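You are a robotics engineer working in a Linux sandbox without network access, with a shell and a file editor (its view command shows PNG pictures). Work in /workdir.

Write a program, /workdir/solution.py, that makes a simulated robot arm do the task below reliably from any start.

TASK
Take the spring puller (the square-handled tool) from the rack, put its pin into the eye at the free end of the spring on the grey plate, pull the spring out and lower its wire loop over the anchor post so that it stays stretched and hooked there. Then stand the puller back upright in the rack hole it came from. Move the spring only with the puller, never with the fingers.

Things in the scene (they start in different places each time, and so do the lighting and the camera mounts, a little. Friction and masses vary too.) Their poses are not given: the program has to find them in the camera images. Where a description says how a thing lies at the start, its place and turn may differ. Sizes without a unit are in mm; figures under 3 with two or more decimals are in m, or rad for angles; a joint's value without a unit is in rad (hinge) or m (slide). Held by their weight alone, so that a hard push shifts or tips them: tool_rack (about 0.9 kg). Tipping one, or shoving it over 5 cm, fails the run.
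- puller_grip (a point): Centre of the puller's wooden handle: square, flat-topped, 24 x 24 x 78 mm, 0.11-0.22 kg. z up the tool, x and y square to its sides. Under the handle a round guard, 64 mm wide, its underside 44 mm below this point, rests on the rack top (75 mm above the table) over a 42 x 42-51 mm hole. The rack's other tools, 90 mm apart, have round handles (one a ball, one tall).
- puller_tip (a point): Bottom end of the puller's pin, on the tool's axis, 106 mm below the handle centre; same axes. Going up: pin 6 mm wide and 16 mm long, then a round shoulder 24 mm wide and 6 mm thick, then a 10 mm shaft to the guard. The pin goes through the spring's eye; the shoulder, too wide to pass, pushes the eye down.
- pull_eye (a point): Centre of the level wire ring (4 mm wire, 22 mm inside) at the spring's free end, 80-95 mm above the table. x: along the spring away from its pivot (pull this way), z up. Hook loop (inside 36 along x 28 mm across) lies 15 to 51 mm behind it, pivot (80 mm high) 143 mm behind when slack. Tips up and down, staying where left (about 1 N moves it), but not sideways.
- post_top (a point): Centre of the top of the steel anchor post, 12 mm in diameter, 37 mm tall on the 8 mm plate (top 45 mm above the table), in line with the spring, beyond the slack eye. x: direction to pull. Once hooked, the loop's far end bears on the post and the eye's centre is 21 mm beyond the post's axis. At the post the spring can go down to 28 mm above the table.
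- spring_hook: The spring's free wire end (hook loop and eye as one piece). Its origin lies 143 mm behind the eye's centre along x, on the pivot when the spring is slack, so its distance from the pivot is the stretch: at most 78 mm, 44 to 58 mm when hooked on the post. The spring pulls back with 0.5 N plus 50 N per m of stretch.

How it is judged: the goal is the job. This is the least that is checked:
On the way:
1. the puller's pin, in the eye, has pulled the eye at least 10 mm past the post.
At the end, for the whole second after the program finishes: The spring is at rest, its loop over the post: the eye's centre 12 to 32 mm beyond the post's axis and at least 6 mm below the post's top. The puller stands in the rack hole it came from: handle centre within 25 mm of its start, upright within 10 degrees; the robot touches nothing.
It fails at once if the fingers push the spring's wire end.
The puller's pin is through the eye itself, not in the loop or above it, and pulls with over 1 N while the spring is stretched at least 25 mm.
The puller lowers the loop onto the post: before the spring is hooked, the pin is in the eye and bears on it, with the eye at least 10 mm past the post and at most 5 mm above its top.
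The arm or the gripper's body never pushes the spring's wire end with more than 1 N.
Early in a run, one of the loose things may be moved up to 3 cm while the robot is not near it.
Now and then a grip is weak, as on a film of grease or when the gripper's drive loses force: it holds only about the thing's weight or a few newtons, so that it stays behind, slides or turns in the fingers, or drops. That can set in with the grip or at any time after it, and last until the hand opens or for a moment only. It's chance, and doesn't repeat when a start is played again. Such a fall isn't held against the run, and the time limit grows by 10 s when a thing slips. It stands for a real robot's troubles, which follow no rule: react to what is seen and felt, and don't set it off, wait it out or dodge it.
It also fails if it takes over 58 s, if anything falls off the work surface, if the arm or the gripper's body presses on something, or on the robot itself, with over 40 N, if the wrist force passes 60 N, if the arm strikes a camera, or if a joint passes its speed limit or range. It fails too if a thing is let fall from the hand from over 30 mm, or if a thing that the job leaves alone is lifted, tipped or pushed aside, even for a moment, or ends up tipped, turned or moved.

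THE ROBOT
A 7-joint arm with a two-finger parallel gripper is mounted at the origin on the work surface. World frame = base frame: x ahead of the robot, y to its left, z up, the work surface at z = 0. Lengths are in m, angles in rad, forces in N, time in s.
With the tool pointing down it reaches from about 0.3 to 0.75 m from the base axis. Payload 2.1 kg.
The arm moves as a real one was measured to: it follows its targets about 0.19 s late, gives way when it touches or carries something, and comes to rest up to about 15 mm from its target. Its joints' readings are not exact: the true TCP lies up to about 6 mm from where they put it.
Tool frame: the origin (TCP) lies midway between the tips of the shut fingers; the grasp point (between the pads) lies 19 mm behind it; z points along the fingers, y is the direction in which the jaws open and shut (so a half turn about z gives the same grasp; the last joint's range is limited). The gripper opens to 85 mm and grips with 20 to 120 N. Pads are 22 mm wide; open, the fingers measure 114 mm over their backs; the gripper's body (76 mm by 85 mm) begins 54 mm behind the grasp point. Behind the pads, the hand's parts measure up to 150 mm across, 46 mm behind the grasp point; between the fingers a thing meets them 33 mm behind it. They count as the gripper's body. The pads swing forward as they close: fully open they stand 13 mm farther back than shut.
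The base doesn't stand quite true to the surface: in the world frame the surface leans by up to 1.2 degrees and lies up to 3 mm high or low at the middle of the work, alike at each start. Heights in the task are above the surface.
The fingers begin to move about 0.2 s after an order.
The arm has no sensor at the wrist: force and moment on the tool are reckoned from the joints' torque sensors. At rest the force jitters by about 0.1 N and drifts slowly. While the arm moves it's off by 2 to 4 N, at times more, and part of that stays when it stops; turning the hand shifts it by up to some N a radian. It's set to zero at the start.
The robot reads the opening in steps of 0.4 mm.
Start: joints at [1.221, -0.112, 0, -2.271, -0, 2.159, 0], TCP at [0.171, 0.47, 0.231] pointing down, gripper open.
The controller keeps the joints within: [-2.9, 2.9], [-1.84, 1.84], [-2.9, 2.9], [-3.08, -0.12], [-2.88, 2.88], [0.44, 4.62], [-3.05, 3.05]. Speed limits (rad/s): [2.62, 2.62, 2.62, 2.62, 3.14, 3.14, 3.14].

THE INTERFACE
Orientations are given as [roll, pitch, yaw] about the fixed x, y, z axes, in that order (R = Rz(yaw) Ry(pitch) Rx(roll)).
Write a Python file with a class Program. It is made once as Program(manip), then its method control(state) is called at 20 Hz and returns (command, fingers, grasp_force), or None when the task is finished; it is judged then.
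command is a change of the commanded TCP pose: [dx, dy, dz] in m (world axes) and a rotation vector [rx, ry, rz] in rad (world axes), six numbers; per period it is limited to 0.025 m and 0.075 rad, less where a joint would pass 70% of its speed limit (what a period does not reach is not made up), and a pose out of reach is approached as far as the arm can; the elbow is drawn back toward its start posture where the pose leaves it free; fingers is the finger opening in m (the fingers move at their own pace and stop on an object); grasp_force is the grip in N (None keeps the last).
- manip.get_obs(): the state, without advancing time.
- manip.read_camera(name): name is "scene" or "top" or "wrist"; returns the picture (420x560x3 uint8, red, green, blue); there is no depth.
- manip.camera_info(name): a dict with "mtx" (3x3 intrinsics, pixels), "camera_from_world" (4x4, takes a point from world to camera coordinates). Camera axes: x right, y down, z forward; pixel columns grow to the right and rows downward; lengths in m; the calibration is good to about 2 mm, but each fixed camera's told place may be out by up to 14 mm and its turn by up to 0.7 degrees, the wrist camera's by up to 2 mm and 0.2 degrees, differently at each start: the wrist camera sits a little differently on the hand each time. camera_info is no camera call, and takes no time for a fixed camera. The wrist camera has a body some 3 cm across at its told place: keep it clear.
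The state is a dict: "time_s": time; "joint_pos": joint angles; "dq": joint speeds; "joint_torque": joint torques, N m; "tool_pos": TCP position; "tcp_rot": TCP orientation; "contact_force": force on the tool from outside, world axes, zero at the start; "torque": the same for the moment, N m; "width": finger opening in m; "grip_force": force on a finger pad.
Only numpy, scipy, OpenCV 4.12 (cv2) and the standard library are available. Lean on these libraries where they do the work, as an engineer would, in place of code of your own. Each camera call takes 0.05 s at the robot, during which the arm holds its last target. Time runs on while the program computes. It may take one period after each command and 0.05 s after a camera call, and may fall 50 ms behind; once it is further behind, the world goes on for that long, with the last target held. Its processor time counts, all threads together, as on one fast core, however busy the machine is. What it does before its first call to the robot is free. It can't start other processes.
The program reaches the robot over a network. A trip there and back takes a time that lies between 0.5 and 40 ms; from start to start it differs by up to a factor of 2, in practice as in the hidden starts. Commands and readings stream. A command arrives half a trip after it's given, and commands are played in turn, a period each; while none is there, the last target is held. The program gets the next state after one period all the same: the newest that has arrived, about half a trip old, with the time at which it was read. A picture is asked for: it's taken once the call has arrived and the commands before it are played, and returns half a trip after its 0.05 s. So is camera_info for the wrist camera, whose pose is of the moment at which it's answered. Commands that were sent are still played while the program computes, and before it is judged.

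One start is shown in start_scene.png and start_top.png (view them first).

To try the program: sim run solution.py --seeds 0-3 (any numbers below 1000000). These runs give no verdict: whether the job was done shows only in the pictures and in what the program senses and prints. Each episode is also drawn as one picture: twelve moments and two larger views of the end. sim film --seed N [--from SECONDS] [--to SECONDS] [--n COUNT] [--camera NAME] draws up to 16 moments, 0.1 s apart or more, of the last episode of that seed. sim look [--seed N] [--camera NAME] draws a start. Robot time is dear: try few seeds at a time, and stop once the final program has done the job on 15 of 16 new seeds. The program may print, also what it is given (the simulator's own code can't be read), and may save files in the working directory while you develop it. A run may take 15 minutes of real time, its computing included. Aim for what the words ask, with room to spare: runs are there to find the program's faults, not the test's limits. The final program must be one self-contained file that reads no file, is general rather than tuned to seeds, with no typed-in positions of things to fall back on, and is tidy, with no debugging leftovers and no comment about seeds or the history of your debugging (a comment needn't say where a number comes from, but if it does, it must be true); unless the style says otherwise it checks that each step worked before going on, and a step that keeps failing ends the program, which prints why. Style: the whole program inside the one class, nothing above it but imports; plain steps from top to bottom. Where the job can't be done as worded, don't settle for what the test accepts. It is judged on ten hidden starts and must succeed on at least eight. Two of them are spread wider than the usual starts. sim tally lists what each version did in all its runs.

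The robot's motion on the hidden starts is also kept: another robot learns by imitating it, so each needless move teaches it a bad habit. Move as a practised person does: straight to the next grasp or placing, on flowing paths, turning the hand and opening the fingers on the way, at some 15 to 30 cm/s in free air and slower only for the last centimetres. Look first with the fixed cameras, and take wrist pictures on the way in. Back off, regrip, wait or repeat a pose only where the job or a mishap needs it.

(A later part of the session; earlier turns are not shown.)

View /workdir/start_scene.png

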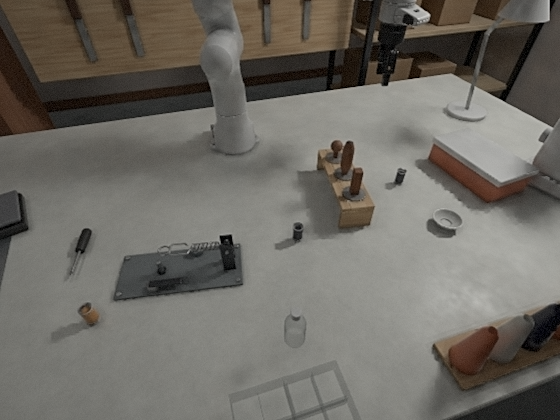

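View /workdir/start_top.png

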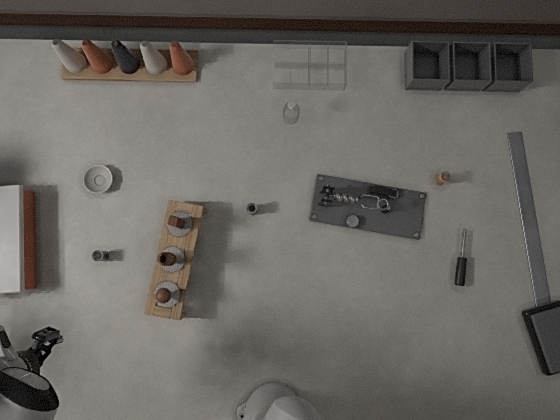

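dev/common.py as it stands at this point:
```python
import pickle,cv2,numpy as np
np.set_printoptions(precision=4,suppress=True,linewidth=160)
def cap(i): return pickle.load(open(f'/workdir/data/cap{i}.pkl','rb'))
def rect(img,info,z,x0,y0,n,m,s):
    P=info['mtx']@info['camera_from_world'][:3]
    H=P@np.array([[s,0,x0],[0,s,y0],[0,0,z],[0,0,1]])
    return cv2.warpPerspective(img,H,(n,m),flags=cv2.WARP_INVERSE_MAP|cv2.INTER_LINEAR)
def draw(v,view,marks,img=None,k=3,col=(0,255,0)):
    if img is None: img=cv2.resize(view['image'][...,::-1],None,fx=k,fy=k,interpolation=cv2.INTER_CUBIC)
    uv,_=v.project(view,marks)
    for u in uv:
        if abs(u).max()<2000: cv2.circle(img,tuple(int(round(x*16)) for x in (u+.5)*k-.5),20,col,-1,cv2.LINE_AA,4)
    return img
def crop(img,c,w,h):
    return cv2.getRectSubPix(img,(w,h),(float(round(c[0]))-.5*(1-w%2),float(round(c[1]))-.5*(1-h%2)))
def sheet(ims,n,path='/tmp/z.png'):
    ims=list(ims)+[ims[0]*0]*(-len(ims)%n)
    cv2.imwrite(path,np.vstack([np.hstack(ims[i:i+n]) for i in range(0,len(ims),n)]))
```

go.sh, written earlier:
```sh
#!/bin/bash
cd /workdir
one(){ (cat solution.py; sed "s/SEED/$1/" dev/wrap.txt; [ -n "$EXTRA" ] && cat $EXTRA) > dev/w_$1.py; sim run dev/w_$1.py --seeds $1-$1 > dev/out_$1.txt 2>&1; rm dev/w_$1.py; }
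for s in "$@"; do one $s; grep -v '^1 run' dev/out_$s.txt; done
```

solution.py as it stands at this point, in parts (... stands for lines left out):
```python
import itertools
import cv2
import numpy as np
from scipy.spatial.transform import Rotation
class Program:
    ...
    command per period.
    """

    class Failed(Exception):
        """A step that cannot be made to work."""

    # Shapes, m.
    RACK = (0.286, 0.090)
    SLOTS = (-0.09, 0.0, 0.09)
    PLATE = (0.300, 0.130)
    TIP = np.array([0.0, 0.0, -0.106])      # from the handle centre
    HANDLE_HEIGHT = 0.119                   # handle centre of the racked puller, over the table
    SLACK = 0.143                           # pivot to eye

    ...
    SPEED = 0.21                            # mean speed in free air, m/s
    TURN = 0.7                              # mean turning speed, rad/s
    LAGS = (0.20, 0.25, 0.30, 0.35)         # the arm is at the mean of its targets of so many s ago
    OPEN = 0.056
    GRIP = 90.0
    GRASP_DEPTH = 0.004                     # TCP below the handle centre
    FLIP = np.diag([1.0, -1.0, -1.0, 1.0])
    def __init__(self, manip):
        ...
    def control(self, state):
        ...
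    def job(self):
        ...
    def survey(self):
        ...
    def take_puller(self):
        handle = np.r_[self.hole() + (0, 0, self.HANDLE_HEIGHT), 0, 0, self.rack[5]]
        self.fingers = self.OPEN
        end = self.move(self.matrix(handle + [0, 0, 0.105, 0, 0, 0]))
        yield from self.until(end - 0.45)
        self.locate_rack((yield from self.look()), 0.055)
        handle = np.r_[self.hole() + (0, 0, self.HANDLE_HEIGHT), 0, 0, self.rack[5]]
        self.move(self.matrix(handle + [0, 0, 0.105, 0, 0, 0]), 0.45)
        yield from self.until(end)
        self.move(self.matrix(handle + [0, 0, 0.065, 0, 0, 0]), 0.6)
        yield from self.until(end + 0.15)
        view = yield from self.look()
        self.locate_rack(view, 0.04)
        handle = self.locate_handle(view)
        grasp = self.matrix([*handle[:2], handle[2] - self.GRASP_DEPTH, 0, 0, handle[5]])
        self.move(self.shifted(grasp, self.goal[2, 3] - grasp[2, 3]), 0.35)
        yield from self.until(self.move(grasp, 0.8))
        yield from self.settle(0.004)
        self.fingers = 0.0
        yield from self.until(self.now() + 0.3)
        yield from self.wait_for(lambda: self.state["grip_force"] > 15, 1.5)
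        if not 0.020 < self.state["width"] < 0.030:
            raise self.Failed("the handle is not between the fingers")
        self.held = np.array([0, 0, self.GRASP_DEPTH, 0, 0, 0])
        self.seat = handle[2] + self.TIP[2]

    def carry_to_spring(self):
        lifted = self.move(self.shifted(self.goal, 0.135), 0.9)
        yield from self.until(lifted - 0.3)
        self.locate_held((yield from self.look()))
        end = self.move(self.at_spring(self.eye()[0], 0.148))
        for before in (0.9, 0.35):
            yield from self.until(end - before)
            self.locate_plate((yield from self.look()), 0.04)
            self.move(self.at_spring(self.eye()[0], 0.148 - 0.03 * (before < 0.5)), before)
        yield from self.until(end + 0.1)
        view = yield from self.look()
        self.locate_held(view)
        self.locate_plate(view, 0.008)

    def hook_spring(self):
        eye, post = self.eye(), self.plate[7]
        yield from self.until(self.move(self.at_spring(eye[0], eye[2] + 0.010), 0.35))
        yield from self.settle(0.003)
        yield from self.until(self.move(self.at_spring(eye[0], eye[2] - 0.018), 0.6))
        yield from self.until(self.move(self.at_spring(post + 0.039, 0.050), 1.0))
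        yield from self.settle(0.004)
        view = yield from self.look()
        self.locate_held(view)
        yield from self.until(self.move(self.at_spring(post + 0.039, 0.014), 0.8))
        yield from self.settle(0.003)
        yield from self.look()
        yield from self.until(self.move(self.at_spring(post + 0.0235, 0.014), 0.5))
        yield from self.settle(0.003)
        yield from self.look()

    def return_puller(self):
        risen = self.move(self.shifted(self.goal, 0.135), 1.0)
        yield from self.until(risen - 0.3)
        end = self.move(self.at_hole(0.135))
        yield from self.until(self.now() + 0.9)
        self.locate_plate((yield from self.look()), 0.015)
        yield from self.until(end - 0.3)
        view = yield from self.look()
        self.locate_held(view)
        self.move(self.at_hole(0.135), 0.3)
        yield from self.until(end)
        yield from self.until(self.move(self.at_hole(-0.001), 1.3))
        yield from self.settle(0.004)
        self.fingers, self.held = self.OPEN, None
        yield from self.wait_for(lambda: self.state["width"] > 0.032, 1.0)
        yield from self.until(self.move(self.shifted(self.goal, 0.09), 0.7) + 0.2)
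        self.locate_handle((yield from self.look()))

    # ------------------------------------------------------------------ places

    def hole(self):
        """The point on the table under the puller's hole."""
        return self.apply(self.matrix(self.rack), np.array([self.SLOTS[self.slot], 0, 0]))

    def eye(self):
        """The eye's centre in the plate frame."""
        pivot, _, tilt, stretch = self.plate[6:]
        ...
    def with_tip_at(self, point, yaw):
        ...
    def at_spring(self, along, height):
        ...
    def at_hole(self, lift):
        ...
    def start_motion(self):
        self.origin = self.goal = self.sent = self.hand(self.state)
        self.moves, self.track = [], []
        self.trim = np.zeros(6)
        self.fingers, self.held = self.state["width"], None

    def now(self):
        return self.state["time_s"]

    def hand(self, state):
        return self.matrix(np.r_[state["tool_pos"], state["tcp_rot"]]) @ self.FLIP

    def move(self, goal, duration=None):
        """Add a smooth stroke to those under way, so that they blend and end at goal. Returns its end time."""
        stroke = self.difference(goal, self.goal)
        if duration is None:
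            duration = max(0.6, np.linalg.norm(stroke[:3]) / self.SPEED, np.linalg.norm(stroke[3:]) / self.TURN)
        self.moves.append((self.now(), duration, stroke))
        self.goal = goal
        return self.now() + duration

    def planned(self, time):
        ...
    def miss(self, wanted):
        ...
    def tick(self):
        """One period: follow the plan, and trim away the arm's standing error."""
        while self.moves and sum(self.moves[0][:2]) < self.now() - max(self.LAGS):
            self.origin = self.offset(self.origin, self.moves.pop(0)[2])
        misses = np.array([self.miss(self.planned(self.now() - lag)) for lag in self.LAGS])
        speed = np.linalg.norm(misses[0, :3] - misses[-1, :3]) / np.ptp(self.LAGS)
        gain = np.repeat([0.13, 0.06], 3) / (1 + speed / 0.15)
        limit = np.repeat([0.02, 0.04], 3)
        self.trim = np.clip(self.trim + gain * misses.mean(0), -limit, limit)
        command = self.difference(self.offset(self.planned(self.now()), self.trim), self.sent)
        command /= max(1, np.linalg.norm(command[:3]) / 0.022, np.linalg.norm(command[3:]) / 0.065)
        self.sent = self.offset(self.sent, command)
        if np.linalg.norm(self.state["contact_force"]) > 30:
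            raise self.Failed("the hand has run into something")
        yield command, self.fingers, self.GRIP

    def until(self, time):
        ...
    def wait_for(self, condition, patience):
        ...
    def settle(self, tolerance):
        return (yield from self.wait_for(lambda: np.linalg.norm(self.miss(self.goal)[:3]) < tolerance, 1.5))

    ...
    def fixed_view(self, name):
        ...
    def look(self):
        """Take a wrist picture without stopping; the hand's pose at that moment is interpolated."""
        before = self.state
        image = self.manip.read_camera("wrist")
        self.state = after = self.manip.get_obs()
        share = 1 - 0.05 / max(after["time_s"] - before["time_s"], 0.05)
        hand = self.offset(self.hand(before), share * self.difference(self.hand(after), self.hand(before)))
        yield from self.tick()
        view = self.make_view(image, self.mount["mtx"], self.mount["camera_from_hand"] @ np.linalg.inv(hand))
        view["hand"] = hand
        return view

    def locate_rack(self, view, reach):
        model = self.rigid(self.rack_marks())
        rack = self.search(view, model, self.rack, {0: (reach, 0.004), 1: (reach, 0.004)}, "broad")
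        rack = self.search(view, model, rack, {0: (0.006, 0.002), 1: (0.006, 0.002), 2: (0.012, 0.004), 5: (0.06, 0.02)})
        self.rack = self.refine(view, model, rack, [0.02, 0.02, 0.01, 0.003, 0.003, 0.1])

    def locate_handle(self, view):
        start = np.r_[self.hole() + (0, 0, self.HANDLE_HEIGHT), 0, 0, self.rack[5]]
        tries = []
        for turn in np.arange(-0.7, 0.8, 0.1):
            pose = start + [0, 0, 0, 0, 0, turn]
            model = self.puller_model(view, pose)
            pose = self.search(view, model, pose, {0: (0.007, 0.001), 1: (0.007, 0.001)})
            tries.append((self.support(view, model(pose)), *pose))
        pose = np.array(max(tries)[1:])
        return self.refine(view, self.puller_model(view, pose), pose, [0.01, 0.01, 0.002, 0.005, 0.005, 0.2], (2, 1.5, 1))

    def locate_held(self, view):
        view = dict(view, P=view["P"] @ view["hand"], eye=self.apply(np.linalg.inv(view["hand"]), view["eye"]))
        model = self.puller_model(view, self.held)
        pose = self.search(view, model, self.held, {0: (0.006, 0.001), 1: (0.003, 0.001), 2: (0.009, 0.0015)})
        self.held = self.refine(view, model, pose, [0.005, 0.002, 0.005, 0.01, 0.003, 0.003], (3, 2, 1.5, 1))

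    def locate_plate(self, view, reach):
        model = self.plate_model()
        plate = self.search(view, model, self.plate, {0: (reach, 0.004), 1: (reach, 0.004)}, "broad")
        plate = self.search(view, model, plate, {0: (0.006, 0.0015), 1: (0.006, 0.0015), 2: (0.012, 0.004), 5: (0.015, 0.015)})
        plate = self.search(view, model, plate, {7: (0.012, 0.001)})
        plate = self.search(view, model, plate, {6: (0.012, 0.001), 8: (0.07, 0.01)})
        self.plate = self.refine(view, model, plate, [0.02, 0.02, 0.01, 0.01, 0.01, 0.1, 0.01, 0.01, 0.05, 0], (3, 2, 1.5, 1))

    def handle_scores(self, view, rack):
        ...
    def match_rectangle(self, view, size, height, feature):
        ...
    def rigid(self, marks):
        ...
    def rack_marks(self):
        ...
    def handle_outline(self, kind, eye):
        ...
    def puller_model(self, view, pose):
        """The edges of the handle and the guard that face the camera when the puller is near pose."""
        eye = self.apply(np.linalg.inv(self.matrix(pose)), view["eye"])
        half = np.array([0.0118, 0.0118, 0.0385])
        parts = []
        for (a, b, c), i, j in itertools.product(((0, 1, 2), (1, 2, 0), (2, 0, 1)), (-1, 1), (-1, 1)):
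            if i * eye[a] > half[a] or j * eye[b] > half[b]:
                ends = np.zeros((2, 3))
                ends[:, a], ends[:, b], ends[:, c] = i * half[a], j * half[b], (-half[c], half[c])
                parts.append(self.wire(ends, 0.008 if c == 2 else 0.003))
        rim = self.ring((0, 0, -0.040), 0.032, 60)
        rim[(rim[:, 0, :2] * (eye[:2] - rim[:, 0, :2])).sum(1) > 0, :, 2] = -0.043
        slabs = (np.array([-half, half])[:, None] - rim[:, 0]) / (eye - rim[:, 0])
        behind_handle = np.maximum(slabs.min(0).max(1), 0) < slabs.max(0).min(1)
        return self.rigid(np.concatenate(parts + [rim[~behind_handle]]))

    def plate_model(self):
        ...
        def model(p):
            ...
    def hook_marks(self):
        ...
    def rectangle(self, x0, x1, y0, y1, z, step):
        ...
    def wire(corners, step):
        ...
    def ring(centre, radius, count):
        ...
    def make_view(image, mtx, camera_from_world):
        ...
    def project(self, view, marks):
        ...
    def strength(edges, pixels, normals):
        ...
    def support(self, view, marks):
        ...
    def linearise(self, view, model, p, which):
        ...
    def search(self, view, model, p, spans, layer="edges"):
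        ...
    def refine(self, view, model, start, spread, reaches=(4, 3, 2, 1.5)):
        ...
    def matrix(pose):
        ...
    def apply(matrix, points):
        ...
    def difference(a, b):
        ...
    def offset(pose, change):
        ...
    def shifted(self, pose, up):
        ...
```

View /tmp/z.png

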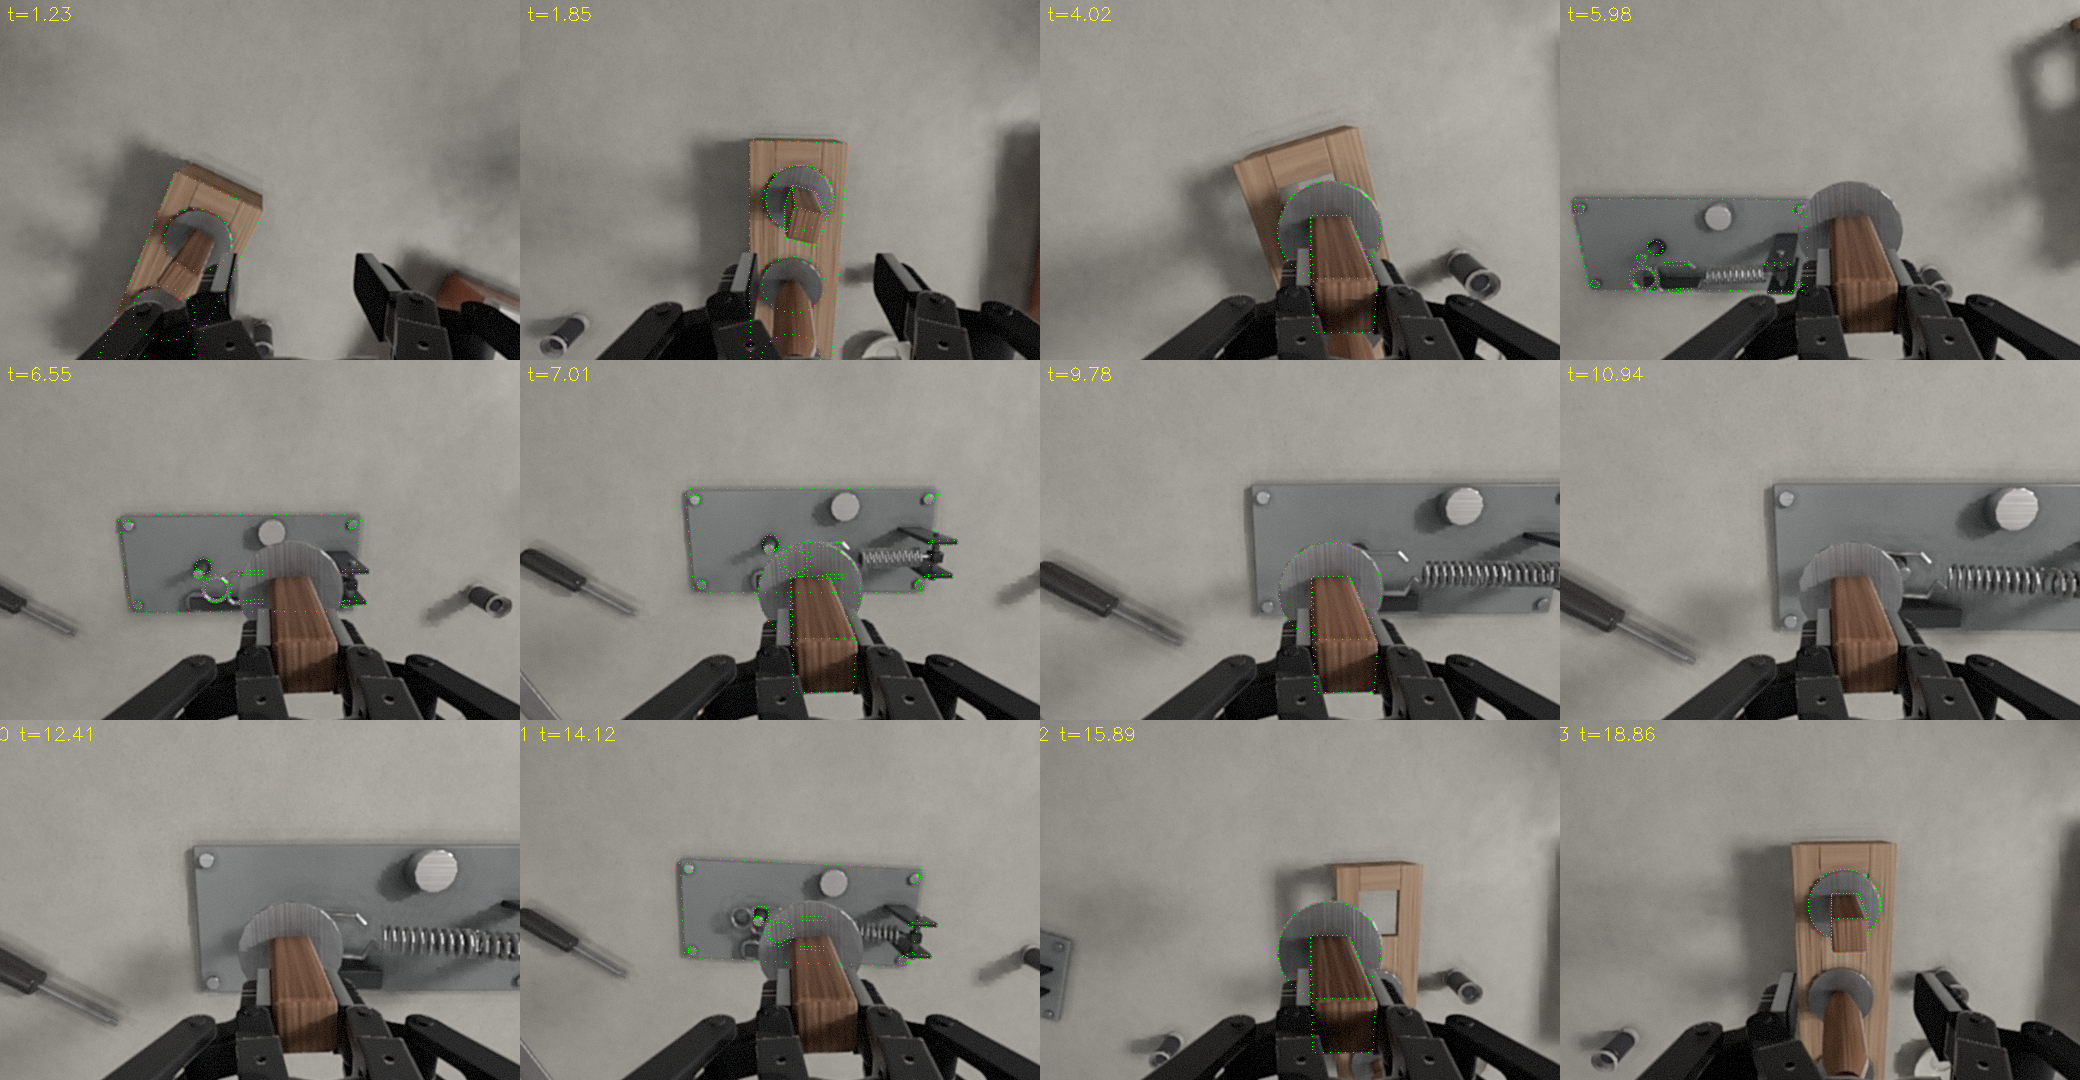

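```bash
cd /workdir/dev; cat > zoom.py <<'E'
from common import *
import sys
# zoom.py seed:view:cx:cy ...
ims=[];k=4
for a in sys.argv[1:]:
    s,i,cx,cy=a.split(':'); i=int(i); L=pickle.load(open(f'/workdir/data/run_{s}.pkl','rb'))
    im=cv2.resize(L['views'][i]['image'][...,::-1],None,fx=k,fy=k,interpolation=cv2.INTER_CUBIC)
    im=np.clip(im*1.3,0,255).astype(np.uint8)
    for f in L['fits']:
        if i in f['own']:
            for u in f['uv']:
                if abs(u).max()<1000: cv2.circle(im,tuple(int(round(x*16)) for x in (u+.5)*k-.5),18,(0,255,0),-1,cv2.LINE_AA,4)
    ims.append(crop(im,(float(cx)*k,float(cy)*k),660,700))
sheet(ims,3)
E
python3 zoom.py 0:3:300:210 0:4:310:255 0:12:310:255 0:9:380:230 0:11:260:210 0:13:310:210
python3 -c "
from common import *
for i in range(5): print(cap(i)['wrist'][1]['mtx'].ravel())"
```

View /tmp/z.png

```text
[313.6365   0.     284.549    0.     313.6365 207.3115   0.       0.       1.    ]
[313.6365   0.     284.549    0.     313.6365 207.3115   0.       0.       1.    ]
[313.6365   0.     284.549    0.     313.6365 207.3115   0.       0.       1.    ]
[313.6365   0.     284.549    0.     313.6365 207.3115   0.       0.       1.    ]
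[313.6365   0.     284.549    0.     313.6365 207.3115   0.       0.       1.    ]
```

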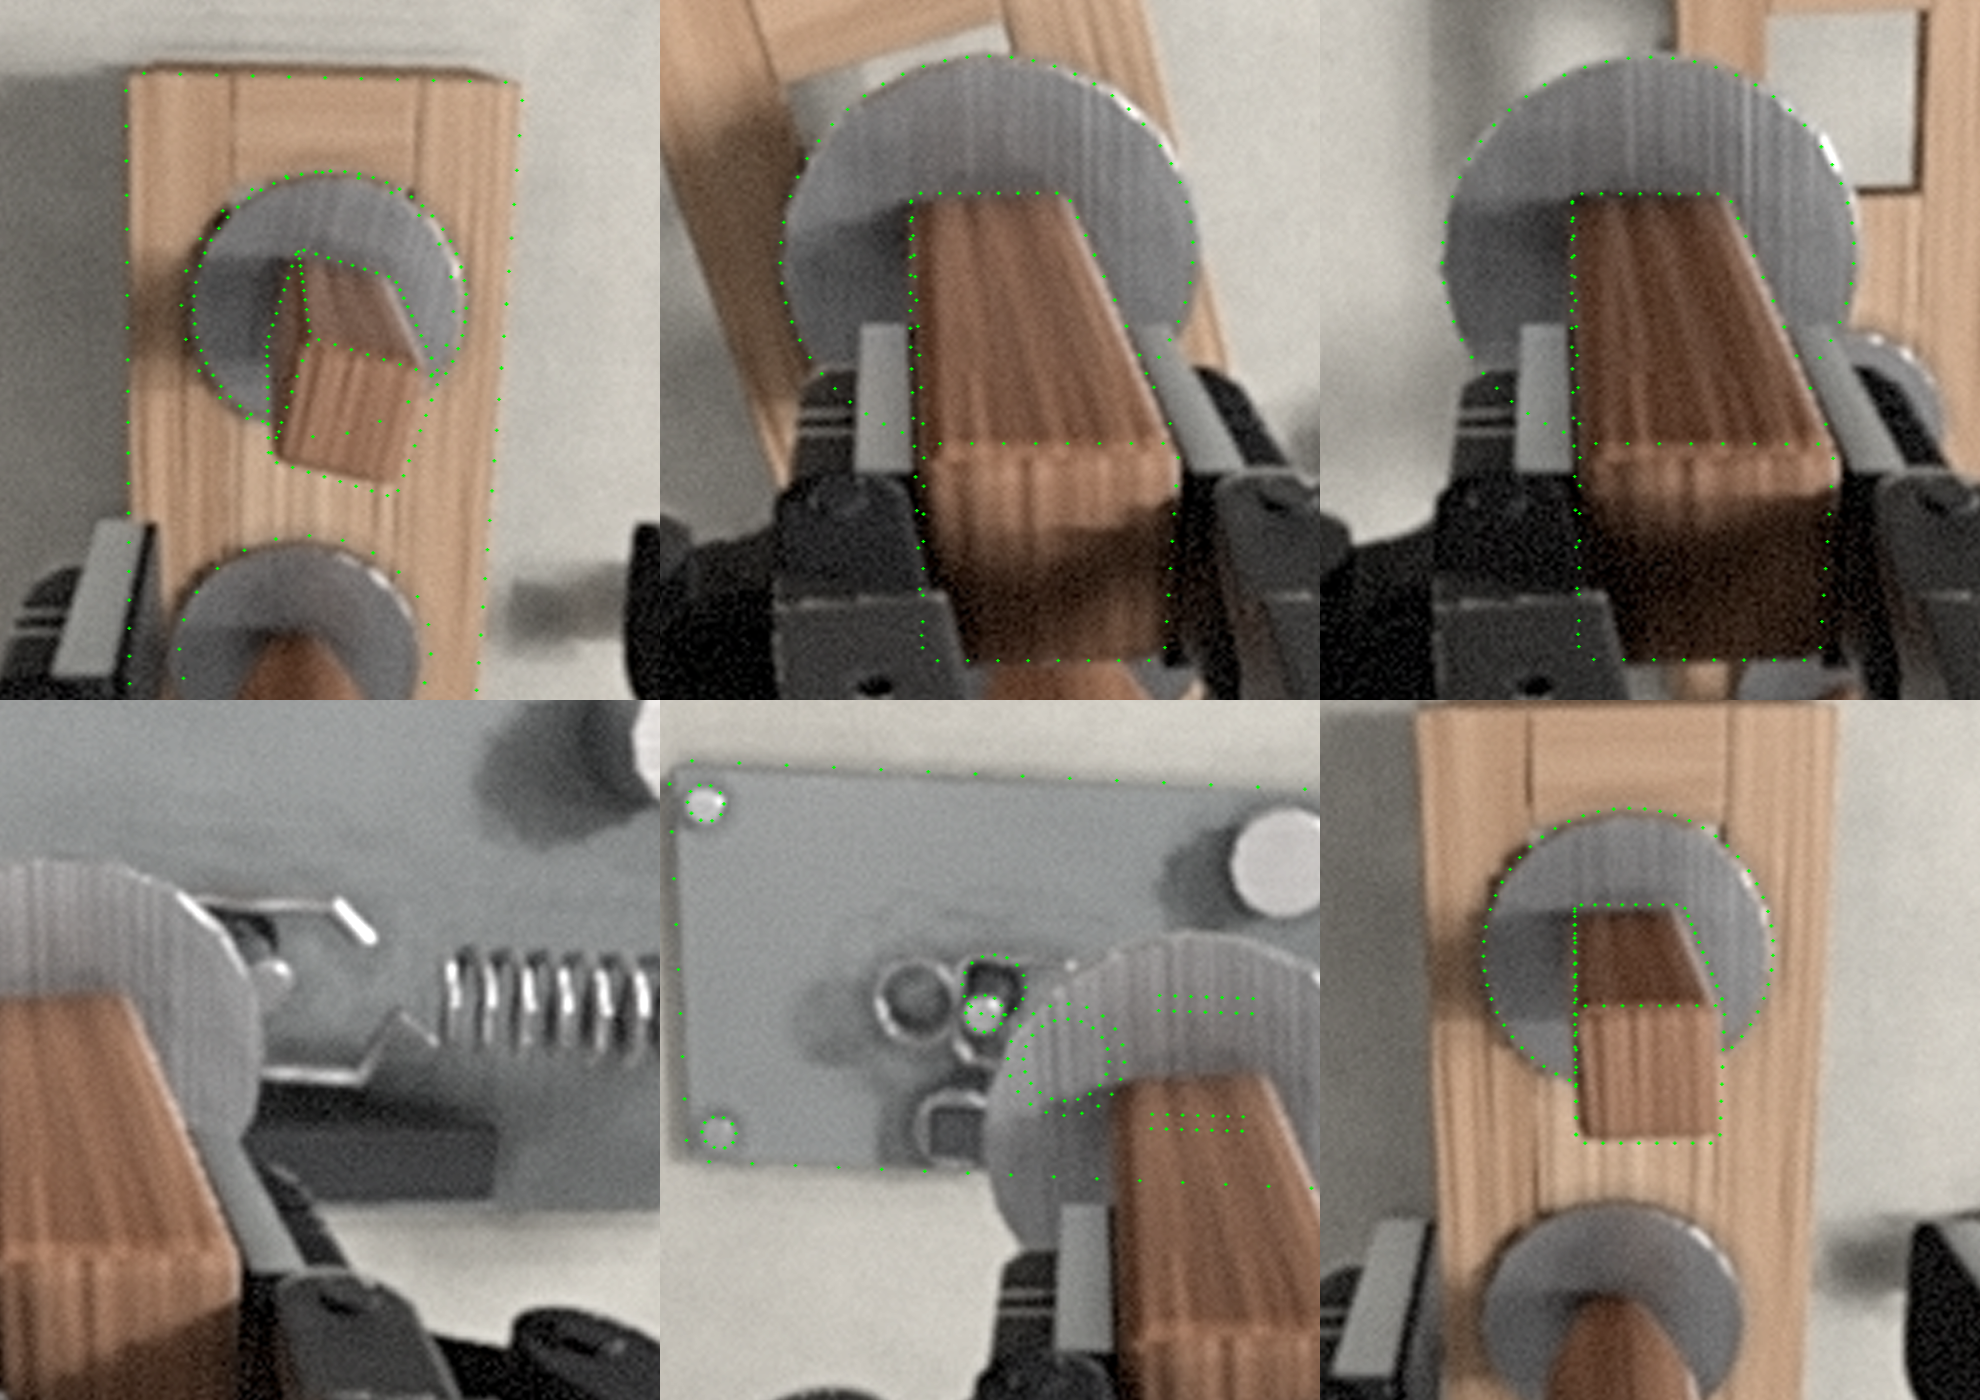

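```bash
cd /workdir; python3 - <<'E'
s=open('solution.py').read()
def rep(a,b):
    global s
    assert s.count(a)==1,(a,s.count(a)); s=s.replace(a,b)
def between(a,b,new):
    global s
    i=s.index(a); j=s.index(b,i); s=s[:i]+new+s[j:]
rep("(0.286, 0.090)","(0.284, 0.088)")
between("    def carry_to_spring","    # ------------------------------------------------------------------ places",'''    def carry_to_spring(self):
        lifted = self.move(self.shifted(self.goal, 0.135), 0.9)
        yield from self.until(lifted - 0.3)
        self.locate_held((yield from self.look()))
        end = self.move(self.at_spring(self.eye()[0], 0.148))
        yield from self.until(end - 0.6)
        self.locate_plate((yield from self.look()), 0.04)
        self.move(self.at_spring(self.eye()[0], 0.148), 0.5)
        yield from self.until(end - 0.25)
        self.move(self.at_spring(self.eye()[0], self.eye()[2] + 0.025), 0.6)
        yield from self.until(end + 0.1)
        view = yield from self.look()
        self.locate_held(view)
        self.follow_plate(view)

    def hook_spring(self):
        eye, post = self.eye(), self.plate[7]
        give = 0.008 * self.matrix(self.plate)[:3, 0]
        yield from self.until(self.move(self.at_spring(eye[0], eye[2] + 0.010), 0.4) - 0.15)
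        yield from self.settle(0.003)
        yield from self.until(self.move(self.at_spring(eye[0], eye[2] - 0.019), 0.6) - 0.1)
        yield from self.until(self.move(self.at_spring(post + 0.039, 0.050), 0.9, give))
        view = yield from self.look()
        self.locate_held(view)
        self.follow_plate(view)
        yield from self.settle(0.004)
        yield from self.until(self.move(self.at_spring(post + 0.039, 0.014), 0.7))
        yield from self.settle(0.004)
        yield from self.until(self.move(self.at_spring(post + 0.0235, 0.016), 0.5, -give))
        yield from self.look()
        yield from self.settle(0.0035)

    def return_puller(self):
        risen = self.move(self.shifted(self.goal, 0.135), 1.0)
        yield from self.until(risen - 0.35)
        end = self.move(self.at_hole(0.135))
        yield from self.until(self.now() + 1.0)
        self.follow_plate((yield from self.look()))
        yield from self.until(end - 0.35)
        view = yield from self.look()
        self.locate_held(view)
        self.move(self.at_hole(0.135), 0.3)
        yield from self.until(end - 0.1)
        yield from self.until(self.move(self.at_hole(-0.001), 1.2))
        yield from self.settle(0.004)
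        self.fingers, self.held = self.OPEN, None
        yield from self.until(self.now() + 0.15)
        yield from self.wait_for(lambda: self.state["width"] > 0.028, 1.0)
        yield from self.until(self.move(self.shifted(self.goal, 0.09), 0.6) + 0.2)
        self.locate_handle((yield from self.look()))

''')
rep('''        self.trim = np.zeros(6)
''','''        self.trim, self.error, self.lean = np.zeros(6), np.zeros(6), np.zeros(3)
''')
between("    def move(self","    def miss",'''    def move(self, goal, duration=None, give=(0, 0, 0)):
        """Add a smooth stroke to those under way, so that they blend and end at goal. Returns its end time.

        give is how far the arm will yield to a load taken up during the stroke; the command leads by that.
        """
        stroke = self.difference(goal, self.goal)
        if duration is None:
            duration = max(0.6, np.linalg.norm(stroke[:3]) / self.SPEED, np.linalg.norm(stroke[3:]) / self.TURN)
        self.moves.append((self.now(), duration, stroke, np.array(give)))
        self.goal = goal
        return self.now() + duration

    def planned(self, time, leaning=False):
        pose = self.origin
        for start, duration, stroke, give in self.moves:
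            u = min(max((time - start) / duration, 0), 1)
            pose = self.offset(pose, (stroke + leaning * np.r_[give, 0, 0, 0]) * u * u * (3 - 2 * u))
        return pose

''')
rep("self.trim, self.error, self.lean = np.zeros(6), np.zeros(6), np.zeros(3)","self.trim, self.error = np.zeros(6), np.zeros(6)")
rep("self.moves, self.track = [], []","self.moves = []")
between("        while self.moves and","        command /= max",'''        while self.moves and sum(self.moves[0][:2]) < self.now() - max(self.LAGS):
            _, _, stroke, give = self.moves.pop(0)
            self.origin = self.offset(self.origin, stroke)
            self.trim[:3] += give
        misses = np.array([self.miss(self.planned(self.now() - lag)) for lag in self.LAGS])
        self.error = misses.mean(0)
        speed = np.linalg.norm(misses[0, :3] - misses[-1, :3]) / np.ptp(self.LAGS)
        correction = self.error * np.repeat([1, 0.4], 3) / (1 + speed / 0.15)
        limit = np.repeat([0.025, 0.04], 3)
        self.trim = np.clip(self.trim + 0.13 * correction, -limit, limit)
        target = self.offset(self.planned(self.now(), leaning=True), self.trim + 0.4 * correction)
        command = self.difference(target, self.sent)
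''')
rep("np.linalg.norm(self.miss(self.goal)[:3]) < tolerance","np.linalg.norm(self.error[:3]) < tolerance")
rep('''        yield from self.settle(0.004)
        self.fingers = 0.0''','''        yield from self.settle(0.004)
        self.fingers = 0.0''')
rep('''        view["hand"] = hand
        return view
''','''        view["hand"] = hand
        return view

    def past_hand(self, view):
        """The view without the edges of the gripper and of the puller in it."""
        half = self.state["width"] / 2
        finger = np.array([(-0.012, half - 0.002, -0.003), (-0.012, half + 0.016, -0.003), (-0.016, half + 0.05, 0.06),
                           (-0.016, half - 0.004, 0.04), (0.05, half + 0.09, 0.06), (0.05, half - 0.004, 0.04)])
        bodies = [finger, finger * (1, -1, 1)]
        if self.held is not None:
            rims = [self.ring((0, 0, z), radius, 24)[:, 0] for z, radius in ((-0.042, 0.0335), (0.039, 0.018))]
            bodies.append(self.apply(self.matrix(self.held), np.concatenate(rims)))
        clear = np.ones(view["image"].shape[:2], np.float32)
        for body in bodies:
            points = self.apply(view["P"] @ view["hand"], body)
            cv2.fillConvexPoly(clear, cv2.convexHull(np.int32(points[:, :2] / points[:, 2:])), 0)
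        both = cv2.merge([clear, clear])
        return dict(view, edges=view["edges"] * both, broad=view["broad"] * both, clear=clear)
''')
rep('''    def locate_rack(self, view, reach):
        model = self.rigid(self.rack_marks())
''','''    def locate_rack(self, view, reach):
        view, model = self.past_hand(view), self.rigid(self.rack_marks())
''')
rep('''    def locate_plate(self, view, reach):
        model = self.plate_model()
''','''    def follow_plate(self, view):
        view, model = self.past_hand(view), self.plate_model()
        plate = self.search(view, model, self.plate, {0: (0.008, 0.001), 1: (0.008, 0.001), 2: (0.003, 0.003)})
        self.plate = self.refine(view, model, plate, [0.01, 0.01, 0.005, 0.004, 0.004, 0.02, 0, 0, 0, 0], (3, 2, 1.5, 1))

    def locate_plate(self, view, reach):
        view, model = self.past_hand(view), self.plate_model()
''')
rep("[0.01, 0.01, 0.002, 0.005, 0.005, 0.2]","[0.01, 0.01, 0.003, 0.005, 0.005, 0.2]")
rep("rim = self.ring((0, 0, -0.040), 0.032, 60)","rim = self.ring((0, 0, -0.040), 0.0318, 60)")
open('solution.py','w').write(s)
E
cat > dev/summ.py <<'E'
from common import *
import sys
ims=[]
for s in sys.argv[1:]:
    L=pickle.load(open(f'/workdir/data/run_{s}.pkl','rb')); print('seed',s)
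    for f in L['fits'][2:]: print('  ',f['own'][0],round(L['views'][f['own'][0]]['t'],2),np.round(f['p']*1e3,1),round(f['sup'],2))
    for i,v in enumerate(L['views']):
        if v['name']!='wrist' or i not in (3,5,7,9,11): continue
        im=v['image'][...,::-1].copy()
        for f in L['fits']:
            if i in f['own']:
                for u in f['uv']:
                    if 0<=u[0]<559 and 0<=u[1]<419: im[round(u[1]),round(u[0])]=(0,255,0)
        cv2.putText(im,f"{s}:{i} t={v['t']:.2f}",(85,120),0,.5,(0,255,255),1); ims.append(im[100:350,80:480])
sheet(ims,5)
E
dev/go.sh 1 2 3 4 5 6; cd dev; python3 summ.py 1 2 3 4 5 6
```

View /tmp/z.png

```text
seed 1: ran (15.92 s, 0.05 s of it while the program computed)
  peaks (forces smoothed over 0.04 s; joint_speed as a share of its limit): {'wrist_N': 5.21, 'joint_speed': 0.22}
seed 1 drawn, picture: /workdir/pics/film_19_1.png
seed 2: ran (17.98 s, 0.08 s of it while the program computed)
  peaks (forces smoothed over 0.04 s; joint_speed as a share of its limit): {'wrist_N': 3.79, 'joint_speed': 0.18}
seed 2 drawn, picture: /workdir/pics/film_20_2.png
seed 3: ran (17.25 s, 0.11 s of it while the program computed)
  peaks (forces smoothed over 0.04 s; joint_speed as a share of its limit): {'wrist_N': 4.17, 'joint_speed': 0.2}
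seed 3 drawn, picture: /workdir/pics/film_21_3.png
seed 4: ran (15.76 s, 0.11 s of it while the program computed)
  peaks (forces smoothed over 0.04 s; joint_speed as a share of its limit): {'wrist_N': 5.34, 'joint_speed': 0.28}
seed 4 drawn, picture: /workdir/pics/film_22_4.png
seed 5: ran (17.7 s, 0.09 s of it while the program computed)
  peaks (forces smoothed over 0.04 s; joint_speed as a share of its limit): {'wrist_N': 4.03, 'joint_speed': 0.25}
seed 5 drawn, picture: /workdir/pics/film_23_5.png
seed 6: ran (17.04 s, 0.11 s of it while the program computed)
  peaks (forces smoothed over 0.04 s; joint_speed as a share of its limit): {'wrist_N': 3.56, 'joint_speed': 0.41}
seed 6 drawn, picture: /workdir/pics/film_24_6.png
seed 1
   2 0.84 [413.5 315.6  17.5  -0.4   0.1 398.3] 0.42
   3 1.42 [415.8 311.4  12.9  -0.5  -0.2 405.4] 0.42
   3 1.42 [415.1 311.9 130.4   1.7   0.2 199.5] 0.47
   4 3.48 [ 0.2 -0.8 -4.3 10.3 -0.2  0.1] 0.45
   5 4.75 [  456.7   -56.6     3.7    -9.8     1.1 -1261.9  -118.7    42.7    51.9     0. ] 0.49
   6 5.47 [ 0.  -1.1 -3.4  5.  -0.3  0.3] 0.44
   6 5.47 [  455.8   -57.6     1.4   -10.      1.5 -1252.2  -118.7    42.7    51.9     0. ] 0.3
   7 7.48 [ 0.6 -0.7 -6.2  5.8 -0.4  0.5] 0.45
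   7 7.48 [  455.1   -56.7     1.3   -10.6     1.3 -1250.4  -118.7    42.7    51.9     0. ] 0.24
   9 11.07 [  455.8   -58.3     2.9   -11.      2.7 -1259.2  -118.7    42.7    51.9     0. ] 0.29
   10 11.79 [-0.5 -0.8 -4.8  8.4 -0.5  0.6] 0.48
   11 14.36 [414.4 309.7 129.6   0.8   0.4 369.3] 0.46
seed 2
   2 1.39 [513.7 298.7  11.   -0.1  -0.2 -47.3] 0.24
   3 2.02 [515.1 298.   12.3  -0.1  -0.9 -43.3] 0.49
   3 2.02 [513.  297.1 131.    0.7  -0.2 -58. ] 0.45
   4 4.0 [ 1.7  0.7 -4.5  5.7  0.1  0.2] 0.41
   5 6.03 [ 575.5 -210.8    4.4   -5.6    1.2 4423.4 -121.7   45.5   63.7    0. ] 0.38
   6 6.76 [ 3.6  1.5 -7.   1.4 -0.4  0.2] 0.4
   6 6.76 [ 575.  -209.7    2.5   -5.6    1.8 4424.4 -121.7   45.5   63.7    0. ] 0.33
   7 8.83 [ 4.3  1.7 -8.5  0.1 -0.3  0.2] 0.35
   7 8.83 [ 574.9 -209.9    2.3   -5.9    1.3 4427.1 -121.7   45.5   63.7    0. ] 0.25
   9 12.45 [ 575.2 -209.6    1.9   -5.9    1.  4425.3 -121.7   45.5   63.7    0. ] 0.24
   10 13.82 [ 2.2  0.9 -5.5  0.4 -0.3  0.2] 0.43
   11 16.4 [512.7 296.2 130.1   1.3   0.1 -34.6] 0.44
seed 3
   2 1.56 [571.8 248.8  11.   -0.   -0.1 460.8] 0.14
   3 2.12 [572.  247.7  12.2  -0.   -0.4 460.7] 0.28
   3 2.12 [496.4 210.1 130.3   0.6   0.2 632.8] 0.43
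   4 4.1 [ 1.  -0.  -4.2 -8.2 -0.2 -0.1] 0.43
   5 5.77 [  485.8  -212.8     5.8    -3.8     2.3 -1517.3  -120.8    44.6    53.6     0. ] 0.4
   6 6.44 [ 0.5  0.  -4.8 -6.6  0.2 -0.2] 0.41
   6 6.44 [  485.2  -210.3     2.6    -3.7     1.7 -1514.3  -120.8    44.6    53.6     0. ] 0.35
   7 8.46 [ 1.1  0.1 -6.2 -7.4  0.1 -0.4] 0.46
   7 8.46 [  484.8  -210.3     2.9    -4.      1.7 -1513.   -120.8    44.6    53.6     0. ] 0.27
   9 12.1 [  485.7  -211.2     4.3    -3.8     1.4 -1513.9  -120.8    44.6    53.6     0. ] 0.29
   10 13.07 [ 1.5  0.2 -5.  -8.6 -0.3 -0.4] 0.46
   11 15.68 [487.2 205.  129.4   0.6  -0.8 522.2] 0.47
seed 4
   2 1.45 [479.5 196.9   7.7  -0.1   0.1 625.4] 0.26
   3 2.02 [479.6 196.3   5.9  -0.2   0.2 631.8] 0.26
   3 2.02 [403.7 144.9 125.9   0.1   1.1 341. ] 0.41
   4 3.98 [ 4.5 -0.1 -3.1  0.6  0.4 -0.1] 0.37
   5 4.9 [ 589.2  -77.6   13.5    1.2   -1.  4418.7 -115.3   51.3   60.4    0. ] 0.3
   6 5.62 [ 6.1  0.5 -5.7 -5.5  0.5 -0.2] 0.38
   6 5.62 [ 591.7  -84.8    5.8    0.7   -1.6 4419.3 -115.3   51.3   60.4    0. ] 0.25
   7 7.73 [ 4.9 -0.1 -4.2 -4.7  0.4 -0.5] 0.35
   7 7.73 [ 591.7  -86.1    0.7    0.8   -1.  4422.4 -115.3   51.3   60.4    0. ] 0.26
   9 10.97 [ 590.9  -83.2    8.1    0.8   -1.9 4421.6 -115.3   51.3   60.4    0. ] 0.17
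   10 11.23 [ 5.6  0.4 -4.6 -6.9  0.2 -0.6] 0.39
   11 14.2 [404.8 142.3 124.1   1.4   0.6 727.9] 0.47
seed 5
   2 1.05 [461.9 342.7  12.9  -0.1   0.2 347.9] 0.26
   3 1.68 [464.1 342.5  12.2   0.   -0.8 349.4] 0.49
   3 1.68 [462.4 342.6 129.6   0.4   0.1 588.4] 0.45
   4 3.66 [ 0.2  0.9 -1.9  7.2 -0.  -0. ] 0.39
   5 5.74 [ 664.9 -125.7   10.5   -3.1   -0.4 4558.4 -121.6   43.    38.2    0. ] 0.29
   6 6.42 [ 1.2  1.  -5.9 -2.6 -0.8 -0.1] 0.4
   6 6.42 [ 666.1 -129.6    7.7   -3.3   -0.3 4552.8 -121.6   43.    38.2    0. ] 0.32
   7 8.49 [ 0.4  0.9 -5.5 -1.2 -0.8 -0.1] 0.4
   7 8.49 [ 667.2 -128.     3.    -3.6    0.2 4550.4 -121.6   43.    38.2    0. ] 0.27
   9 12.2 [ 669.1 -124.9    0.4   -3.6    0.7 4554.7 -121.6   43.    38.2    0. ] 0.22
   10 13.58 [  1.7   0.9  -6.9 -11.2  -1.5  -0.2] 0.45
   11 16.11 [462.3 340.1 128.5   1.5   0.5 385.2] 0.44
seed 6
   2 1.34 [578.4 315.6   8.6  -0.    0.1  29.6] 0.08
   3 1.91 [603.2 316.6  13.5  -0.1  -0.   35.3] 0.28
   3 1.91 [518.4 311.3 129.6   0.   -0.1 422.6] 0.48
   4 4.17 [-1.   0.7 -2.8 -3.  -0.1 -0. ] 0.43
   5 5.74 [ 472.6  -95.4    6.3   -2.1    0.4 4624.6 -121.2   51.9   20.1    0. ] 0.42
   6 6.46 [ 0.9  1.3 -5.8 -8.9 -0.4 -0.2] 0.43
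   6 6.46 [ 471.2  -94.8    3.9   -3.1    0.5 4625.5 -121.2   51.9   20.1    0. ] 0.36
   7 8.37 [ 1.   1.5 -6.1 -4.8 -0.5 -0.3] 0.41
   7 8.37 [ 470.5  -94.6    4.1   -3.3   -0.2 4627.8 -121.2   51.9   20.1    0. ] 0.23
   9 11.95 [ 471.7  -95.6    5.3   -3.4   -0.2 4624.9 -121.2   51.9   20.1    0. ] 0.36
   10 12.92 [  0.4   0.9  -5.2 -10.5  -1.5  -0.4] 0.46
   11 15.48 [510.4 311.4 131.    1.6   1.   57.6] 0.48
```

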